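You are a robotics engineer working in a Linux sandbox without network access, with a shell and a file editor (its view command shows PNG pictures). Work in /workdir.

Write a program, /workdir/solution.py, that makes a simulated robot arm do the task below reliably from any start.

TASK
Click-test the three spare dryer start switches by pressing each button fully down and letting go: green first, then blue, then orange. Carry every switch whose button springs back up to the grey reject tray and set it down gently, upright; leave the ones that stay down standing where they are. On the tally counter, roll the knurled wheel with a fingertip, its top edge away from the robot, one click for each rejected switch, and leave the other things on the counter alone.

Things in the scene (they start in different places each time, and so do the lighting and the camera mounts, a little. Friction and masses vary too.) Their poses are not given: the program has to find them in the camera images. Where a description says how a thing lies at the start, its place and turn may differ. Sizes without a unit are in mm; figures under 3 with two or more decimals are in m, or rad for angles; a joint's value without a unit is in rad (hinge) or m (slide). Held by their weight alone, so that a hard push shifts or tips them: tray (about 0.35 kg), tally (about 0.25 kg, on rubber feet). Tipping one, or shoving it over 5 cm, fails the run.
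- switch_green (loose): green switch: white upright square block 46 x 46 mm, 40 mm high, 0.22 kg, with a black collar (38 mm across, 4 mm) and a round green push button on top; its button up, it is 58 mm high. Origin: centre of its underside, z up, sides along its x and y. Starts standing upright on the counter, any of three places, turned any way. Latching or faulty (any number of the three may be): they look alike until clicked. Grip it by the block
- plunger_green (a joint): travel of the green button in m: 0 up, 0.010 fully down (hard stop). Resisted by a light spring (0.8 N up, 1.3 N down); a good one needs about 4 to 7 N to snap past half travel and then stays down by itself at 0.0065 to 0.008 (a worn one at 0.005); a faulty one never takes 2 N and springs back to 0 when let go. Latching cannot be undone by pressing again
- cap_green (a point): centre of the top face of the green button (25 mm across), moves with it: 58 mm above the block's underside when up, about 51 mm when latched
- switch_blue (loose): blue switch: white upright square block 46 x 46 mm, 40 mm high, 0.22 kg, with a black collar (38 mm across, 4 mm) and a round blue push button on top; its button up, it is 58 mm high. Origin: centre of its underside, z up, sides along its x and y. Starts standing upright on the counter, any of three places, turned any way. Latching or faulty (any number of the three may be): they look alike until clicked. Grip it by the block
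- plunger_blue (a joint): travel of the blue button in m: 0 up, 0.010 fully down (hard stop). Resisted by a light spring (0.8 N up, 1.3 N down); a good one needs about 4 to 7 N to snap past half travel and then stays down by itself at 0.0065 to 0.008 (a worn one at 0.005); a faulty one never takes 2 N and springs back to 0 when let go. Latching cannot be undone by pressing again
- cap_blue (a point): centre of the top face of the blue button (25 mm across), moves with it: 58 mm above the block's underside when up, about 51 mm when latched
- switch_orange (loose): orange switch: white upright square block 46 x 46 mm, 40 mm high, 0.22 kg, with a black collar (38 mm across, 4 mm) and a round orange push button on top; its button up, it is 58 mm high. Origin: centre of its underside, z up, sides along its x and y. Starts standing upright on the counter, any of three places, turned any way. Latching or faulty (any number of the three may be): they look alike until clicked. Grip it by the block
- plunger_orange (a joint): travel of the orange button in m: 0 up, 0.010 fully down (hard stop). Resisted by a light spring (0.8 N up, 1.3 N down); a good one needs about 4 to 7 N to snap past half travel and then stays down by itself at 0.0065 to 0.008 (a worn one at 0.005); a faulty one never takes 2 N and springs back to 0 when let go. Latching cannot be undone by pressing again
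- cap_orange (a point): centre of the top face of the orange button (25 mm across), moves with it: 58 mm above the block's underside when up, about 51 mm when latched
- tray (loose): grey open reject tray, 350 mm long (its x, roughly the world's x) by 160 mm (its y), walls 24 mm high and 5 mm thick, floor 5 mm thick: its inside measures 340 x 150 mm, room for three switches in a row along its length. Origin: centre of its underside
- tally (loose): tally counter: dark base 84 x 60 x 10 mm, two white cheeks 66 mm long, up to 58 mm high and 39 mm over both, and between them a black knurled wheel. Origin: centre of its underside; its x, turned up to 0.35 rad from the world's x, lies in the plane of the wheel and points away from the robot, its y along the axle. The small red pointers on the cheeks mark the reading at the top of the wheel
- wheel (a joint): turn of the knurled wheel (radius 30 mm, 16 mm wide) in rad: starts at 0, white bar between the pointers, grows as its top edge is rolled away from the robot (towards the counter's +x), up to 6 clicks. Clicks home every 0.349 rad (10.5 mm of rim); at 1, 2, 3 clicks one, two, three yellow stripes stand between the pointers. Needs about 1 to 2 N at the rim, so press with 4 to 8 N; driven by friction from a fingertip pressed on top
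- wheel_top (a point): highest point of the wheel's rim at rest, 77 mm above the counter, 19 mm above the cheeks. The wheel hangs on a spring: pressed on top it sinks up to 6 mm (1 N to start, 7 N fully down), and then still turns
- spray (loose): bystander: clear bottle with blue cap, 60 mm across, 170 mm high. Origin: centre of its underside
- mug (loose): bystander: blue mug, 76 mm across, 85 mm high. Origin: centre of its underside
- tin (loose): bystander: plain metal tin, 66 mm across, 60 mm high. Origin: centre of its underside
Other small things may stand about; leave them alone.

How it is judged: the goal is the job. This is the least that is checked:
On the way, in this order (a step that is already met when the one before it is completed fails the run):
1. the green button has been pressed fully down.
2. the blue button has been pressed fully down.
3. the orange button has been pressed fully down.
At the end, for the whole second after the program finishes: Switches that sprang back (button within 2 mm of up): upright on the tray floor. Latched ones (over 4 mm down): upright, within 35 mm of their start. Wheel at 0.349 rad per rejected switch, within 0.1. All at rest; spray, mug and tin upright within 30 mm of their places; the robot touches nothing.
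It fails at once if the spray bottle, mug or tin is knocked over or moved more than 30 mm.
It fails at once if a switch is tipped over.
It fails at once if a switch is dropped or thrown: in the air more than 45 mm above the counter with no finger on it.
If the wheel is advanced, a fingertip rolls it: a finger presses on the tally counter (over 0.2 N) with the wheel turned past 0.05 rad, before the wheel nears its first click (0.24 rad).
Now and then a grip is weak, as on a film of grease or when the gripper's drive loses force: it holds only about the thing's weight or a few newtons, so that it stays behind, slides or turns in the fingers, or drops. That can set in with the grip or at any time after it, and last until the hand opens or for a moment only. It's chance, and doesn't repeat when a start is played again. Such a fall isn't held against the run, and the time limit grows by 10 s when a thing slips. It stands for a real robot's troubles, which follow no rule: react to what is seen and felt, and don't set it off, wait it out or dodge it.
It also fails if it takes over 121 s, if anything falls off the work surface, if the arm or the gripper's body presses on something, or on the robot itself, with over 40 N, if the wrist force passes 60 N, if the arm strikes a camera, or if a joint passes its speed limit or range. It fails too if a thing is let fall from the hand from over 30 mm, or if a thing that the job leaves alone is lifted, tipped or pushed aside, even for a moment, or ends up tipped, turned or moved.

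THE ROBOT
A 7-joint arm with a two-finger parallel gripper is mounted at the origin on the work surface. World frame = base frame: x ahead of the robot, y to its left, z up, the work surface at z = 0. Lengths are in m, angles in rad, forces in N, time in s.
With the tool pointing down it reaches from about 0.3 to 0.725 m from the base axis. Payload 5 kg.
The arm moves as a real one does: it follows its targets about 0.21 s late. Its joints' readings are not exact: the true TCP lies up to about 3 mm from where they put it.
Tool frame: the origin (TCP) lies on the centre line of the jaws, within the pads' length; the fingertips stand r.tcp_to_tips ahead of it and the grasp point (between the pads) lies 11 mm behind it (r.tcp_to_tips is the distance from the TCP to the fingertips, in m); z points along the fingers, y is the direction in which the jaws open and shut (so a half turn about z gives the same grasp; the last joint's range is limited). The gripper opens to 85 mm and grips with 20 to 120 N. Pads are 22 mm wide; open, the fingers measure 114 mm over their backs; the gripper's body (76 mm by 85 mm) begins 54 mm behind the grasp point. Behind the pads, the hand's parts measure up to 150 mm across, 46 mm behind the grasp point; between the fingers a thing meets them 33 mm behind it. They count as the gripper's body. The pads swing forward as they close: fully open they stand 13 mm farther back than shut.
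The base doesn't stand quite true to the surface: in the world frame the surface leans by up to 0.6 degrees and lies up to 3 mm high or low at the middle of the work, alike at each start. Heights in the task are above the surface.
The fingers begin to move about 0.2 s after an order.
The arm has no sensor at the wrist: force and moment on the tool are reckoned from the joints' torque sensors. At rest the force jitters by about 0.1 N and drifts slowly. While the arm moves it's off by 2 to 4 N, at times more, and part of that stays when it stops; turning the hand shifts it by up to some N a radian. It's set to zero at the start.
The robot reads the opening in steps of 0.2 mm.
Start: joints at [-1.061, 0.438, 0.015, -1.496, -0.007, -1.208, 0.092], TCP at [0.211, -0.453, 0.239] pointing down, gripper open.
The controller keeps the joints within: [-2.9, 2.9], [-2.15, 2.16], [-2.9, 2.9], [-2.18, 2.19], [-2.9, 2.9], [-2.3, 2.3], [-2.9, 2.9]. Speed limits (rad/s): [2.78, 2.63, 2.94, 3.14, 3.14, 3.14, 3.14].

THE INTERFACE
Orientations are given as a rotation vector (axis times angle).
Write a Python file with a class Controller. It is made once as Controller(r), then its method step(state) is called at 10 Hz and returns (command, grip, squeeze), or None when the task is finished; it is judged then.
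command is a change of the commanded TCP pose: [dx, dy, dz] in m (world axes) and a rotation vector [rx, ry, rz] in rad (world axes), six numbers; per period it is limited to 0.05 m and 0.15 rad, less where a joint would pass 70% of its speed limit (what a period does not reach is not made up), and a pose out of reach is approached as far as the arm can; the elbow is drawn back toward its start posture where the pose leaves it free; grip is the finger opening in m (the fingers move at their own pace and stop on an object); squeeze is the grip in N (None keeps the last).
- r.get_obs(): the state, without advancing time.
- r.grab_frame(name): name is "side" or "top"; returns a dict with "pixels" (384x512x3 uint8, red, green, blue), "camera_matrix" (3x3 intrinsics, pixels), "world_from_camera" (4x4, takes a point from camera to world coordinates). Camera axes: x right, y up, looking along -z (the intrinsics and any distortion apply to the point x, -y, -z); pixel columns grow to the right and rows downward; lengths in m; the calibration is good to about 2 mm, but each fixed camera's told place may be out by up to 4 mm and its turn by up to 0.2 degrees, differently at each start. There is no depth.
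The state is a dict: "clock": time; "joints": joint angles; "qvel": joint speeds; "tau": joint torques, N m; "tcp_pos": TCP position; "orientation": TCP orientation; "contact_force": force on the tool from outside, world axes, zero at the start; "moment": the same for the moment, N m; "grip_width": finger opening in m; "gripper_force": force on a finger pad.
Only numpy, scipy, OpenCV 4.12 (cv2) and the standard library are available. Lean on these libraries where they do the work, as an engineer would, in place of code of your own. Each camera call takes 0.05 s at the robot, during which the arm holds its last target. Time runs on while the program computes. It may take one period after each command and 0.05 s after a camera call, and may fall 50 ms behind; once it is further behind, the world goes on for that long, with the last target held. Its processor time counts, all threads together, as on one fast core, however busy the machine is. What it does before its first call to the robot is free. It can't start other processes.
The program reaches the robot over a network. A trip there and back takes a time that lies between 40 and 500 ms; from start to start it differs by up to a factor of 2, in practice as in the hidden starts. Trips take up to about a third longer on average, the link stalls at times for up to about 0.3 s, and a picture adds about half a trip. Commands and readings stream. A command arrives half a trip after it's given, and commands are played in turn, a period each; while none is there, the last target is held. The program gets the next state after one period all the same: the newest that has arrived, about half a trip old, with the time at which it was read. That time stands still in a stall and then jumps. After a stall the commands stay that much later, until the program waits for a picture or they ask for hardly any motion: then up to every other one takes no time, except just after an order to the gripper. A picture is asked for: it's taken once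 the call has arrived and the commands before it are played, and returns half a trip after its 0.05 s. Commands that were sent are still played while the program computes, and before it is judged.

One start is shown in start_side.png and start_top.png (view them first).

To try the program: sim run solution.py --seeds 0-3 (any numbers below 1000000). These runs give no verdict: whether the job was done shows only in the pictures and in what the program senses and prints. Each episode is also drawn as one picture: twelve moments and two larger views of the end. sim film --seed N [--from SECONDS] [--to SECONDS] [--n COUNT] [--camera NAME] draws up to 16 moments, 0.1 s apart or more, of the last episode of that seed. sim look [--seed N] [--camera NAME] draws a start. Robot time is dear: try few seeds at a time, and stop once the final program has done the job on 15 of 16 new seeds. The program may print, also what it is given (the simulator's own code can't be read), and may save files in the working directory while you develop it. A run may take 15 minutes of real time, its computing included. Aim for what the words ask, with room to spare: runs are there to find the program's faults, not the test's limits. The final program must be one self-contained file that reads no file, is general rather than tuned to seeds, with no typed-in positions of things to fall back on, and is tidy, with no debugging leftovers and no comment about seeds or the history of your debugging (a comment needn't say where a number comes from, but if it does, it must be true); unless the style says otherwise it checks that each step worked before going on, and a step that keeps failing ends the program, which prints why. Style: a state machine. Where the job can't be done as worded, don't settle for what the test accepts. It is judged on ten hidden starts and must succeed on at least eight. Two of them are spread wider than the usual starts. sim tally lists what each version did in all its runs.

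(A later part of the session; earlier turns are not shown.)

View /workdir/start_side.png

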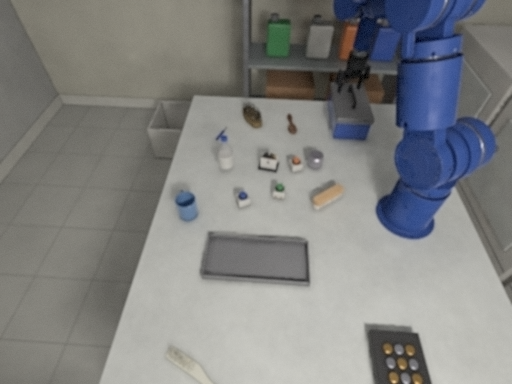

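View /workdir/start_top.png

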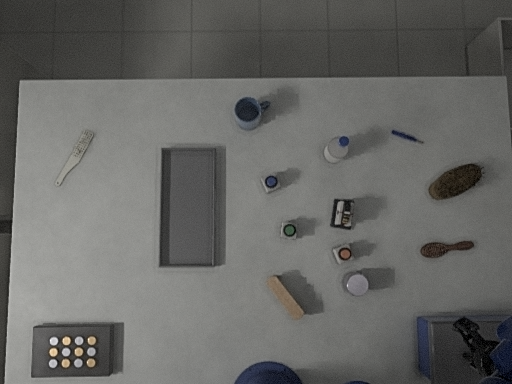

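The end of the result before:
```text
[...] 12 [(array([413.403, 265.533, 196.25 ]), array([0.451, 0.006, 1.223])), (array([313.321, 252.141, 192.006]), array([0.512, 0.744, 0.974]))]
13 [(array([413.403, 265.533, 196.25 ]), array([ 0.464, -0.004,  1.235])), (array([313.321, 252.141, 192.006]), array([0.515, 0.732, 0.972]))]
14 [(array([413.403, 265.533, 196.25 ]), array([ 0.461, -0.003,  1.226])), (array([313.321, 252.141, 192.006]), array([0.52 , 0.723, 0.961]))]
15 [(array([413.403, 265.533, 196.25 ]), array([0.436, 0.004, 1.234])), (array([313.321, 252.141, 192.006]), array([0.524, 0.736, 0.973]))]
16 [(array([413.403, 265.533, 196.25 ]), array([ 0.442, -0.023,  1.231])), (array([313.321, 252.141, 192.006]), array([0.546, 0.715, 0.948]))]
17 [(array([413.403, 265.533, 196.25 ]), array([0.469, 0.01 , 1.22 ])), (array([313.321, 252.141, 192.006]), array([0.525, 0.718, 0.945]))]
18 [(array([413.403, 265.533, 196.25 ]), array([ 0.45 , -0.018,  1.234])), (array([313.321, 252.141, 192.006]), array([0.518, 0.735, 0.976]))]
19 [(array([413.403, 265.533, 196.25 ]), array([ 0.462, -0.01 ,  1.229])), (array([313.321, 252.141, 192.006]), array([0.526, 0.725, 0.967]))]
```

```bash
cd /workdir; cat > util.py <<'E'
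import pickle,cv2,numpy as np
np.set_printoptions(precision=4,suppress=True,linewidth=200)
def load(s): return pickle.load(open('/workdir/data/s%d.pkl'%s,'rb'))
def proj(f,P):
    T=f['world_from_camera'];K=f['camera_matrix'];p=(np.asarray(P)-T[:3,3])@T[:3,:3]*[1,-1,-1]
    q=p@K.T;return q[...,:2]/q[...,2:]
def rect(f,img,cx,cy,z,h,res):
    a=np.arange(h,-h,-res);X,Y=np.meshgrid(cx+a,cy+a,indexing='ij')
    uv=proj(f,np.stack([X,Y,X*0+z],-1)).astype('float32')
    return cv2.remap(img,uv[...,0],uv[...,1],cv2.INTER_CUBIC)
def avg(fs): return np.mean([f['pixels'] for f in fs],0).astype('float32')
E
python3 -c "
from util import *
ims=[]
for s in range(20):
    d=load(s);f=d['top'][0];im=rect(f,avg(d['top']),.53,0.0,0.04,.45,.0018)[50:420]
    ims.append(np.clip(im*1.4,0,255).astype('uint8')[...,::-1])
cv2.imwrite('pics/m.png',np.vstack([np.hstack(ims[i:i+4]) for i in range(0,20,4)]))
"
```

View /workdir/pics/m.png

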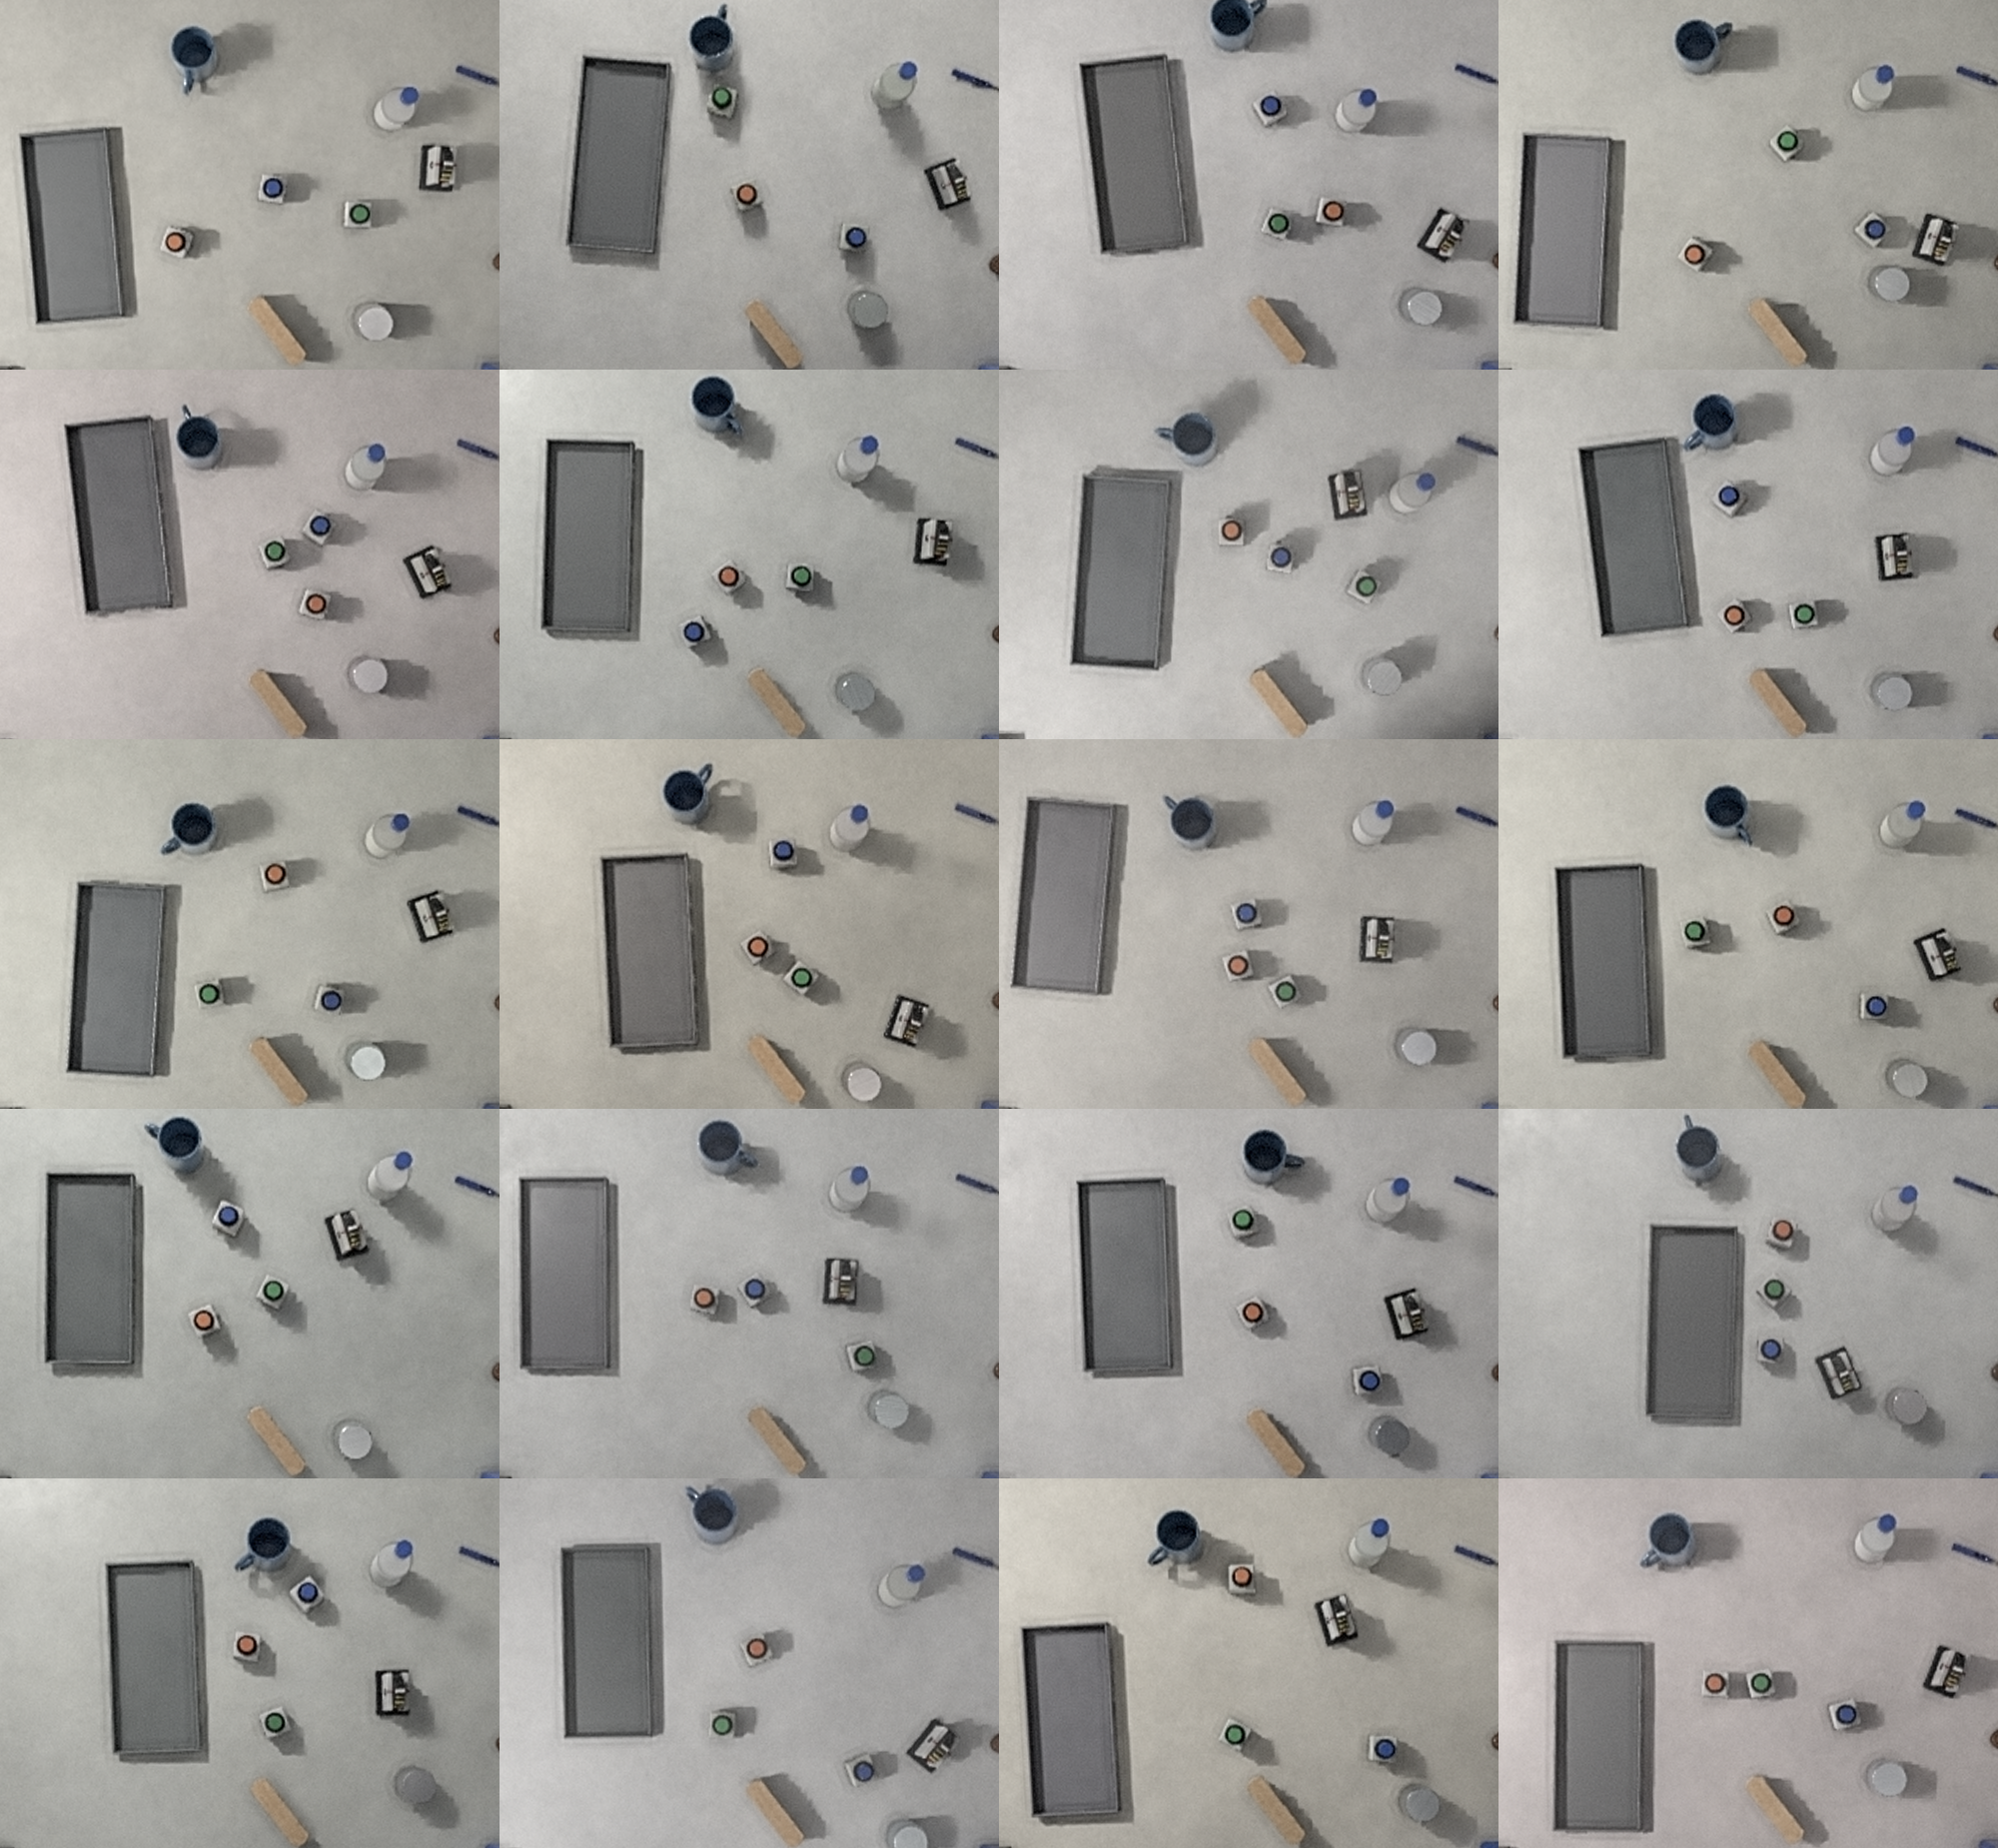

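```bash
cd /workdir; python3 -c "
from util import *
ims=[]
for s,(u,v) in ((0,(438,168)),(6,(348,124)),(13,(342,172)),(17,(432,268)),(15,(340,264))):
    d=load(s);x=.53+.45-(v+50)*.0018;y=.45-u*.0018
    row=[]
    for n in ('top','side'):
        f=d[n][0];c=proj(f,[x,y,.04]).round().astype(int)
        im=avg(d[n])[c[1]-22:c[1]+22,c[0]-22:c[0]+22]
        row.append(np.clip(cv2.resize(im,None,fx=9,fy=9,interpolation=cv2.INTER_CUBIC)*(1.5 if n=='top' else 1.1),0,255).astype('uint8')[...,::-1])
    ims.append(np.vstack(row))
cv2.imwrite('pics/m.png',np.hstack(ims))
"
```

View /workdir/pics/m.png

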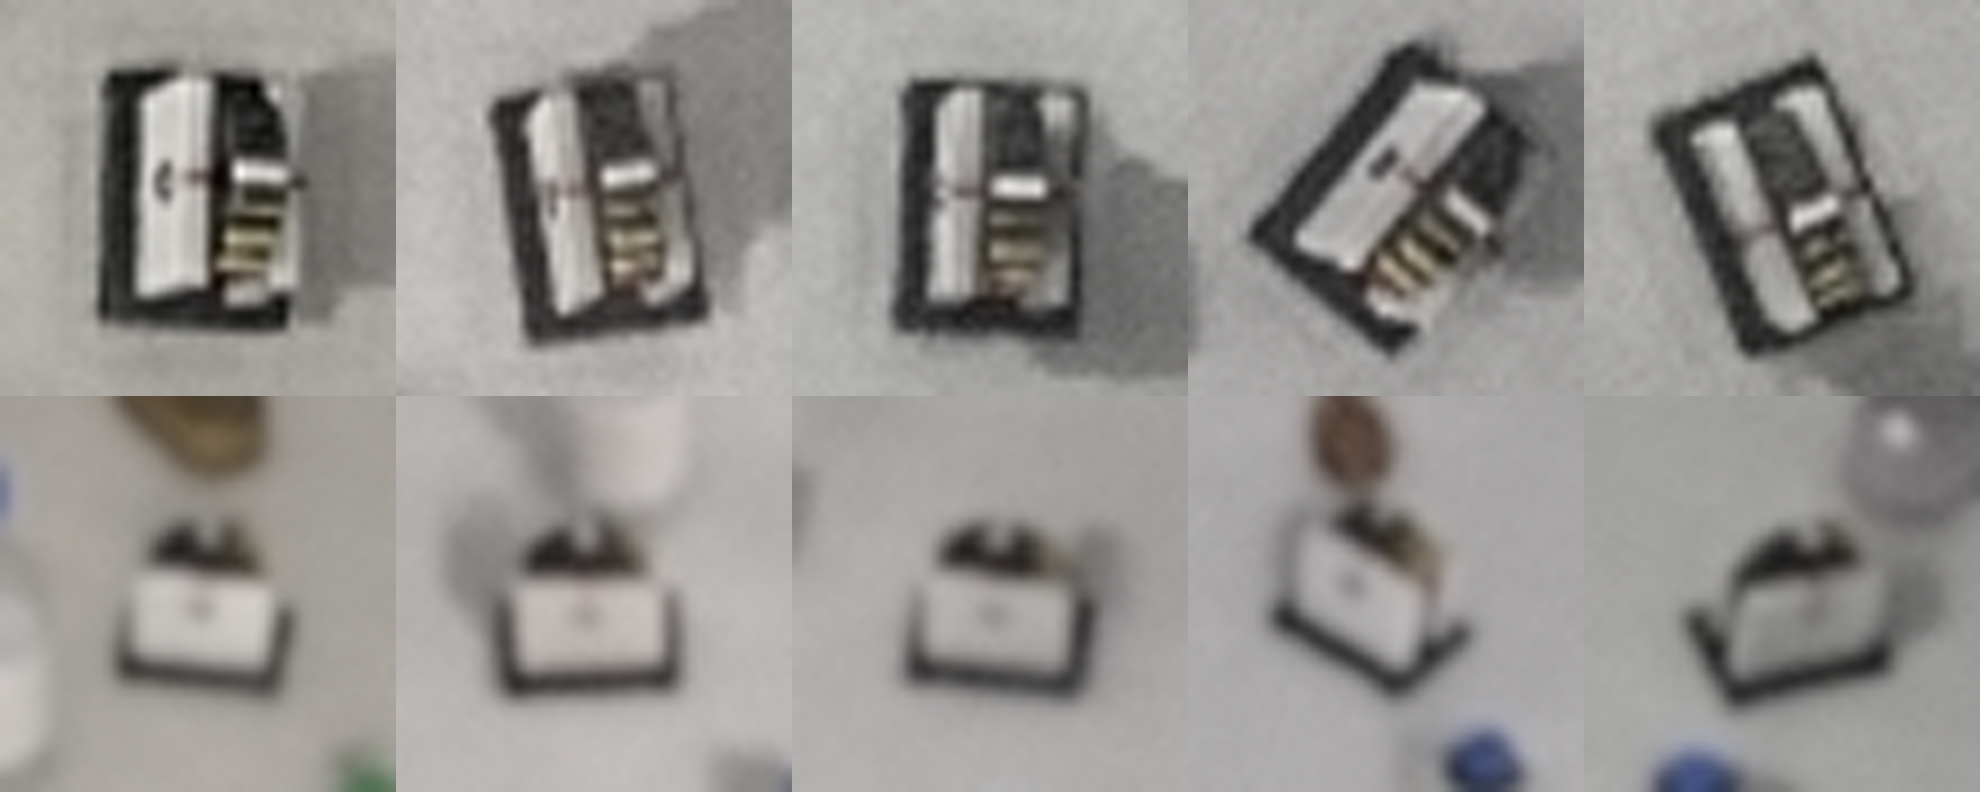

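```bash
cd /workdir; cat > vis.py <<'E'
import cv2
import numpy as np
from scipy import ndimage, optimize, sparse
from scipy.sparse.csgraph import dijkstra
from scipy.spatial.transform import Rotation

cv2.setNumThreads(1)

COLOURS = ("green", "blue", "orange")

# Sizes of the things, m.
BLOCK, BLOCK_H, COLLAR_R, COLLAR_H = 0.046, 0.040, 0.019, 0.044
CAP_R, CAP_H, TRAVEL = 0.0125, 0.058, 0.010
TRAY_L, TRAY_W, TRAY_H, TRAY_WALL = 0.350, 0.160, 0.024, 0.005
WHEEL_R, WHEEL_TOP, CLICK = 0.030, 0.077, 0.349
BOTTLE_R, BOTTLE_H, MUG_R, MUG_H, TIN_R, TIN_H = 0.030, 0.170, 0.038, 0.085, 0.033, 0.060


class Failure(Exception):
    """A step that cannot be completed; ends the program."""


def turn(yaw):
    c, s = np.cos(yaw), np.sin(yaw)
    return np.array([[c, -s], [s, c]])


def rectangle(length, width):
    return np.array([[1, 1], [-1, 1], [-1, -1], [1, -1]]) * [length / 2, width / 2]


def circle(radius, n=12):
    a = np.arange(n) * 2 * np.pi / n
    return radius * np.c_[np.cos(a), np.sin(a)]


def at_height(xy, z):
    xy = np.asarray(xy, float)
    return np.concatenate([xy, np.full(xy.shape[:-1] + (1,), z)], -1)


# ---------------------------------------------------------------- pictures

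MAP_STEP = 0.002
MAP_X = np.arange(0.16, 0.90, MAP_STEP)
MAP_Y = np.arange(-0.48, 0.56, MAP_STEP)
MAP_XY = np.stack(np.meshgrid(MAP_X, MAP_Y, indexing="ij"), -1)
MAP_RANGE = np.linalg.norm(MAP_XY, axis=-1)
IN_REACH = (MAP_RANGE > 0.27) & (MAP_RANGE < 0.77) & (MAP_XY[..., 0] > 0.22)


class View:
    """One camera's picture, scaled so that the counter has the colour (1, 1, 1)."""

    BLUR = {"top": 0.35, "side": 0.95}

    def __init__(self, name, frames):
        self.blur = self.BLUR[name]
        pose = np.asarray(frames[0]["world_from_camera"])
        self.eye = pose[:3, 3]
        self.matrix = frames[0]["camera_matrix"] @ np.diag([1, -1, -1]) @ pose[:3, :3].T
        self.image = np.mean([f["pixels"] for f in frames], 0, dtype=np.float32)
        self.image /= np.median(self.plan(0.0)[::4, ::4][IN_REACH[::4, ::4]], axis=0)

    def project(self, points):
        q = (points - self.eye) @ self.matrix.T
        return q[..., :2] / q[..., 2:]

    def sample(self, points):
        uv = self.project(points).astype(np.float32)
        return cv2.remap(self.image, uv[..., 0], uv[..., 1], cv2.INTER_LINEAR,
                         borderMode=cv2.BORDER_REPLICATE)

    def plan(self, z):
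        """The picture redrawn on the map grid, true for things at height z."""
        grid = np.array([[MAP_STEP, 0, MAP_X[0]], [0, MAP_STEP, MAP_Y[0]], [0, 0, z]])[:, [1, 0, 2]]
        grid[:, 2] -= self.eye
        return cv2.warpPerspective(self.image, self.matrix @ grid, (len(MAP_Y), len(MAP_X)),
                                   flags=cv2.INTER_LINEAR | cv2.WARP_INVERSE_MAP,
                                   borderMode=cv2.BORDER_REPLICATE)


def tint(image, colour):
    red, green, blue = np.moveaxis(image, -1, 0)
    if colour == "green":
        return green - np.maximum(red, blue)
    if colour == "blue":
        return blue - np.maximum(red, green)
    return red - green


def ring_mean(image, inner, outer):
    n = int(outer / MAP_STEP) + 1
    radius = np.hypot(*np.mgrid[-n:n + 1, -n:n + 1]) * MAP_STEP
    kernel = ((radius >= inner) & (radius <= outer)).astype(np.float32)
    return cv2.filter2D(image, -1, kernel / kernel.sum())


def peak(score):
    index = np.unravel_index(np.argmax(score), score.shape)
    return MAP_XY[index].copy(), float(score[index])


def away_from(places, distance):
    keep = np.ones(MAP_RANGE.shape, bool)
    for place in places:
        keep &= np.hypot((MAP_X - place[0])[:, None], MAP_Y - place[1]) > distance
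    return keep


# Models are lists of (shade, face), drawn in order; a face is a convex polygon,
# anticlockwise seen from outside.  Faces with the same shade share one colour.

def prism(outline, bottom, top, side_shades, top_shade):
    low, high = at_height(outline, bottom), at_height(outline, top)
    sides = [(shade, np.array([low[i - 1], low[i], high[i], high[i - 1]]))
             for i, shade in enumerate(side_shades)]
    return sides + [(top_shade, high)]


class Patch:
    """The pixels round one thing in one view, to be compared with a drawn model."""

    def __init__(self, view, faces, pose, rim=3, shadows=3):
        self.view = view
        uv = view.project(self.place(np.concatenate([f for _, f in faces]), pose))
        size = np.array(view.image.shape[1::-1])
        self.corner = np.clip(uv.min(0).astype(int) - rim - 1, 0, size - 8)
        end = np.clip(uv.max(0).astype(int) + rim + 3, self.corner + 8, size)
        self.shape = tuple((end - self.corner)[::-1])
        mask = np.zeros(self.shape, np.uint8)
        cv2.fillConvexPoly(mask, cv2.convexHull(np.round(uv - self.corner).astype(np.int32)), 1)
        self.mask = ndimage.distance_transform_edt(mask == 0) <= rim
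        self.pixels = view.image[self.corner[1]:end[1], self.corner[0]:end[0]][self.mask]
        rows, cols = np.indices(self.shape)
        bearing = np.arctan2(rows - self.shape[0] / 2, cols - self.shape[1] / 2)[self.mask]
        # The counter round the thing varies with direction, because of its shadow.
        self.ground = np.stack([np.ones_like(bearing)] + [
            f(k * bearing) for k in range(1, shadows + 1) for f in (np.cos, np.sin)], 1)

    @staticmethod
    def place(points, pose):
        return np.c_[points[:, :2] @ turn(pose[2]).T + pose[:2], points[:, 2]]

    def draw(self, faces, pose):
        """The share of each pixel that each shade covers; shade 0 is the counter."""
        fine = 4
        labels = np.zeros((self.shape[0] * fine, self.shape[1] * fine), np.uint8)
        uv = self.view.project(self.place(np.concatenate([f for _, f in faces]), pose))
        uv = (uv - self.corner + 0.5) * fine - 0.5
        whole, start = np.round(uv * 16).astype(np.int32), 0
        for shade, face in faces:
            polygon = whole[start:start + len(face)]
            start += len(face)
            if cv2.contourArea(polygon, oriented=True) < 0:
                cv2.fillConvexPoly(labels, polygon, shade, shift=4)
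        count = max(shade for shade, _ in faces) + 1
        cover = cv2.resize(np.eye(count, dtype=np.float32).take(labels, 0), self.shape[::-1],
                           interpolation=cv2.INTER_AREA)
        return cv2.GaussianBlur(cover, (0, 0), self.view.blur)[self.mask]

    def misfit(self, faces, pose, greys=None):
        """Mean squared difference from the picture, with the best colour for each shade."""
        cover = self.draw(faces, pose).astype(float)
        if greys is not None:
            return np.mean((cover @ greys - self.pixels.mean(1)) ** 2)
        basis = np.c_[cover[:, 1:], cover[:, :1] * self.ground]
        normal = basis.T @ basis + 1e-2 * np.eye(basis.shape[1])
        colours = np.linalg.solve(normal, basis.T @ (self.pixels - 1))
        return np.mean((basis @ colours + 1 - self.pixels) ** 2)


def refine(cost, start, steps):
    start, steps = np.asarray(start, float), np.asarray(steps, float)
    simplex = np.vstack([np.zeros(len(start)), np.eye(len(start))])
    best = optimize.minimize(lambda p: cost(start + p * steps), simplex[0], method="Nelder-Mead",
                             options=dict(initial_simplex=simplex, xatol=0.1, fatol=1, maxfev=70))
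    return start + best.x * steps, best.fun


def switch_model(depth=0.0):
    return (prism(rectangle(BLOCK, BLOCK), 0, BLOCK_H, (1, 2, 3, 4), 5)
            + prism(circle(COLLAR_R), BLOCK_H, COLLAR_H, [6] * 12, 6)
            + prism(circle(CAP_R), COLLAR_H, CAP_H - depth, [7] * 12, 8))


def raised(faces, z):
    return [(shade, face + [0, 0, z]) for shade, face in faces]


def spot_button(top, colour):
    """Rough place of a coloured disc inside a black ring on something bright."""
    plan = top.plan(0.05)
    grey = plan.mean(-1)
    ring = ring_mean(grey, 0.014, 0.017)
    disc = ring_mean(tint(plan, colour), 0, 0.009)
    around = ring_mean(grey, 0.021, 0.025) - ring
    plain = disc - ring_mean(tint(plan, colour), 0.021, 0.025)
    place, score = peak(np.clip(np.minimum(disc, plain), 0, 0.15) * np.clip(around, 0, None) * IN_REACH)
    return place, score


def fit_switch(top, side, place, floor=0.0):
    """Pose (x, y, yaw) of a switch by each camera."""
    model = raised(switch_model(), floor)
    patch = Patch(top, model, [*place, 0], rim=4)
    round_parts = model[5:]
    place, _ = refine(lambda p: patch.misfit(round_parts, [*p, 0]), place, [0.002] * 2)
    patch2 = Patch(side, model, [*place, 0], rim=4)
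    place2, _ = refine(lambda p: patch2.misfit(round_parts, [*p, 0]), place, [0.004] * 2)
    yaws = np.arange(12) * np.pi / 24
    a = np.log([patch.misfit(model, [*place, y]) for y in yaws])
    b = np.log([patch2.misfit(model, [*place2, y]) for y in yaws])
    yaw = yaws[np.argmin(a + b)]
    p1, c1 = refine(lambda p: patch.misfit(model, p), [*place, yaw], [0.001, 0.001, 0.07])
    p2, c2 = refine(lambda p: patch2.misfit(model, p), [*place2, yaw], [0.002, 0.002, 0.07])
    return p1, p2, yaws[a.argmin()], yaws[b.argmin()], np.ptp(a), np.ptp(b)
E
cat > t1.py <<'E'
from util import *
from vis import *
import time
ims=[]
for s in range(20):
    d=load(s);top=View('top',d['top']);side=View('side',d['side'])
    for c in COLOURS:
        t=time.process_time()
        p,sc=spot_button(top,c);p1,p2,*r=fit_switch(top,side,p)
        print(s,c,'%.3f'%sc,p1,((p2-p1)*[1e3,1e3,57]).round(1),np.round(r,2),'%.2f'%(time.process_time()-t))
        im=cv2.cvtColor(np.clip(rect(d['top'][0],top.image,*p1[:2],.04,.05,.0005)*170,0,255).astype('uint8'),cv2.COLOR_RGB2BGR)
        q=rectangle(.046,.046)@turn(p1[2]).T
        for v in q: cv2.circle(im,(int(100-v[1]/.0005),int(100-v[0]/.0005)),2,(0,0,255),-1)
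        ims.append(im[:200,:200])
cv2.imwrite('pics/m.png',np.vstack([np.hstack(ims[i:i+10]) for i in range(0,60,10)]))
E
OMP_NUM_THREADS=1 python3 t1.py
```

View /workdir/pics/m.png

```text
0 green 0.098 [ 0.5049 -0.1983 -0.032 ] [-4.  -1.5  7.2] [0.   0.13 0.18 0.21] 0.24
0 blue 0.102 [ 0.5514 -0.0411  1.3641] [-4.3 -4.8  4.5] [1.31 1.44 0.16 0.36] 0.24
0 orange 0.112 [0.4545 0.1334 1.2169] [-3.3 -7.4  5.3] [1.18 1.31 0.38 0.29] 0.23
1 green 0.080 [0.7122 0.0493 1.3803] [ 1.8 -5.4 -8.7] [1.31 1.05 0.3  0.26] 0.24
1 blue 0.095 [ 0.4625 -0.1913  1.5024] [-0.1 -4.3 -5.4] [0.   1.44 0.23 0.48] 0.22
1 orange 0.101 [0.5397 0.0051 0.4526] [-0.7 -3.3 -7.5] [0.39 0.39 0.42 0.56] 0.22
2 green 0.104 [ 0.4878 -0.0531  1.2662] [ 2.3  2.2 -2.9] [0.   1.18 0.06 0.26] 0.22
2 blue 0.110 [ 0.6991 -0.0392  0.5566] [ 0.6  1.7 -1.2] [0.52 0.13 0.18 0.08] 0.22
2 orange 0.101 [ 0.5098 -0.1515  1.3814] [ 2.3  2.1 -1. ] [1.31 1.44 0.38 0.34] 0.23
3 green 0.104 [ 0.6356 -0.0705  0.7806] [-1.8 -5.9 -0.9] [0.79 0.79 0.2  0.16] 0.23
3 blue 0.096 [ 0.4772 -0.2271  0.7932] [-1.1 -3.1 32.9] [0.79 1.44 0.22 0.08] 0.24
3 orange 0.105 [0.4325 0.0964 0.9852] [-1.1 -2.8  0.8] [0.92 1.05 0.37 0.21] 0.23
4 green 0.109 [ 0.5624 -0.0445  0.4397] [ 3.4 -2.6  1.3] [0.39 0.39 0.24 0.24] 0.22
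4 blue 0.096 [ 0.6091 -0.1262  1.0186] [2.9 0.2 1.9] [1.05 1.05 0.17 0.36] 0.22
4 orange 0.103 [ 0.4682 -0.1187  1.2517] [ 3.5 -1.3  8.2] [1.18 1.44 0.14 0.39] 0.23
5 green 0.102 [ 0.5179 -0.0924  1.4398] [-1.  -4.1  3.1] [1.44 1.44 0.34 0.7 ] 0.24
5 blue 0.104 [0.4179 0.0994 0.4328] [-0.1  0.  -6.6] [0.39 0.26 0.3  0.37] 0.22
5 orange 0.108 [0.5172 0.0372 0.6145] [ 0.1 -1.1  4.6] [0.52 0.65 0.26 0.52] 0.23
6 green 0.067 [ 0.5007 -0.2106  1.0614] [ 2.   2.9 -2.2] [1.05 1.05 0.07 0.31] 0.23
6 blue 0.075 [ 0.5532 -0.058   1.4781] [3.  1.8 0.4] [1.44 0.   0.04 0.15] 0.24
6 orange 0.078 [ 0.6001  0.0308 -0.0054] [ 3.2 -1.3  1.3] [0.   0.13 0.11 0.22] 0.23
7 green 0.107 [ 0.4505 -0.1003  0.2878] [ 3.9 -1.3 -1.2] [0.13 0.26 0.16 0.32] 0.23
7 blue 0.098 [0.6622 0.0348 1.0586] [ 3.1 -0.4  0.2] [1.05 1.18 0.24 0.03] 0.23
7 orange 0.106 [0.4476 0.0253 0.6581] [ 2.9 -2.7  3.1] [0.65 0.65 0.18 0.13] 0.22
8 green 0.109 [0.4321 0.0733 0.189 ] [-3.2 -4.3  1.5] [0.26 0.26 0.3  0.31] 0.23
8 blue 0.091 [ 0.4194 -0.1462 -0.1809] [-1.8 -7.3  7.7] [1.44 0.   0.1  0.19] 0.24
8 orange 0.108 [ 0.6469 -0.045   0.2138] [-2.4 -7.5  6.1] [0.   0.26 0.17 0.24] 0.23
9 green 0.104 [ 0.4607 -0.0937  0.8674] [-4.3  5.4 -0.8] [0.92 0.79 0.47 0.25] 0.23
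9 blue 0.107 [ 0.688  -0.0615  0.0854] [-4.7 12.2  1.5] [0.13 0.13 0.25 0.27] 0.23
9 orange 0.104 [ 0.5158 -0.0148  0.5411] [-3.3  3.5  2.7] [0.52 0.65 0.26 0.52] 0.22
10 green 0.074 [ 0.4358 -0.0657  0.5341] [-0.7  1.3 -1.2] [0.52 0.52 0.1  0.44] 0.22
10 blue 0.087 [0.5764 0.0045 0.2701] [-0.2  1.1  2.1] [0.26 0.26 0.23 0.42] 0.24
10 orange 0.091 [0.483  0.0194 0.3482] [-1.1  2.  -2.3] [0.39 0.26 0.22 0.49] 0.22
11 green 0.108 [0.5435 0.0963 0.2156] [ 6.2 -5.  -4.4] [0.13 1.44 0.26 0.08] 0.22
11 blue 0.086 [ 0.4095 -0.2304  1.5832] [  3.   -4.7 -10.7] [0.13 1.31 0.08 0.23] 0.25
11 orange 0.100 [ 0.572  -0.0632  0.5172] [ 7.9 -3.3  0.6] [0.52 0.52 0.26 0.16] 0.22
12 green 0.115 [ 0.562  -0.0414  1.0432] [-0.6 -4.7  4. ] [1.05 1.18 0.33 0.91] 0.23
12 blue 0.107 [0.6955 0.039  1.1681] [-0.2 -3.2 -2.1] [1.18 1.18 0.54 0.45] 0.24
12 orange 0.112 [0.5089 0.0828 0.4288] [-1.1 -2.4 -4.4] [0.39 0.39 0.52 0.28] 0.23
13 green 0.062 [ 0.4447 -0.2075  0.2227] [-5.3  0.4 -6. ] [0.   0.13 0.07 0.16] 0.23
13 blue 0.083 [ 0.5651 -0.0098  0.6062] [-5.4 -1.2 -7.1] [0.65 0.52 0.26 0.2 ] 0.23
13 orange 0.083 [0.5486 0.0811 1.3687] [-5.6 -4.8  0.3] [1.31 1.44 0.38 0.62] 0.23
14 green 0.102 [0.6887 0.0106 0.2806] [ 3.6 -6.6 -6.2] [0.39 0.13 0.14 0.3 ] 0.22
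14 blue 0.087 [ 0.4005 -0.2166  0.0507] [ 1.7 -4.5 -4.7] [0.   1.31 0.11 0.16] 0.25
14 orange 0.103 [ 0.5231 -0.0067  0.4241] [ 3.2 -5.5 -1. ] [0.39 0.26 0.21 0.18] 0.23
15 green 0.079 [ 0.5644 -0.0462  0.7493] [-3.8  0.7  4.1] [0.79 0.79 0.47 1.05] 0.24
15 blue 0.077 [ 0.4567 -0.0404  1.5219] [-3.4  0.7 -5.7] [0.52 1.44 0.08 0.43] 0.22
15 orange 0.085 [ 0.6701 -0.0614  1.2612] [-3.  -1.3  3.7] [1.31 1.31 0.44 0.84] 0.23
16 green 0.107 [ 0.4505 -0.0447  0.3697] [ 4.3 -2.5 -0. ] [0.39 0.39 0.22 0.29] 0.23
16 blue 0.102 [ 0.6838 -0.1035  0.6681] [ 5.6  1.5 -3.3] [0.65 0.52 0.79 0.45] 0.23
16 orange 0.113 [0.5889 0.006  1.4209] [ 5.2 -5.3  7.8] [1.44 0.   0.45 0.57] 0.23
17 green 0.074 [0.4467 0.0491 0.0181] [  6.2 -10.4  -0.1] [1.44 0.   0.2  0.44] 0.23
17 blue 0.071 [ 0.3633 -0.2059  0.3992] [ 5.2 -5.3 -3.6] [0.39 0.39 0.11 0.25] 0.23
17 orange 0.080 [ 0.5837 -0.0134  0.5197] [ 5.9 -8.3 -2.6] [0.52 0.52 0.11 0.29] 0.23
18 green 0.104 [0.4291 0.0249 1.0837] [-2.7  1.6  2.3] [1.18 1.18 0.23 0.89] 0.24
18 blue 0.088 [ 0.4028 -0.2455  1.4863] [-1.4  2.  -3.3] [1.44 1.44 0.21 0.57] 0.24
18 orange 0.095 [0.7116 0.0124 0.0051] [-1.  -1.5  4.7] [0.   0.   0.36 0.24] 0.22
19 green 0.090 [ 0.5211 -0.0224  0.2503] [ 2.7 -8.7  2.9] [0.26 0.13 0.33 0.09] 0.23
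19 blue 0.090 [ 0.4656 -0.1761  0.2489] [ 1.7 -6.6 -0.9] [0.26 0.13 0.23 0.22] 0.24
19 orange 0.095 [ 0.521   0.0602 -0.003 ] [ 3.1 -9.7  3.3] [0.   1.44 0.6  0.15] 0.23
```

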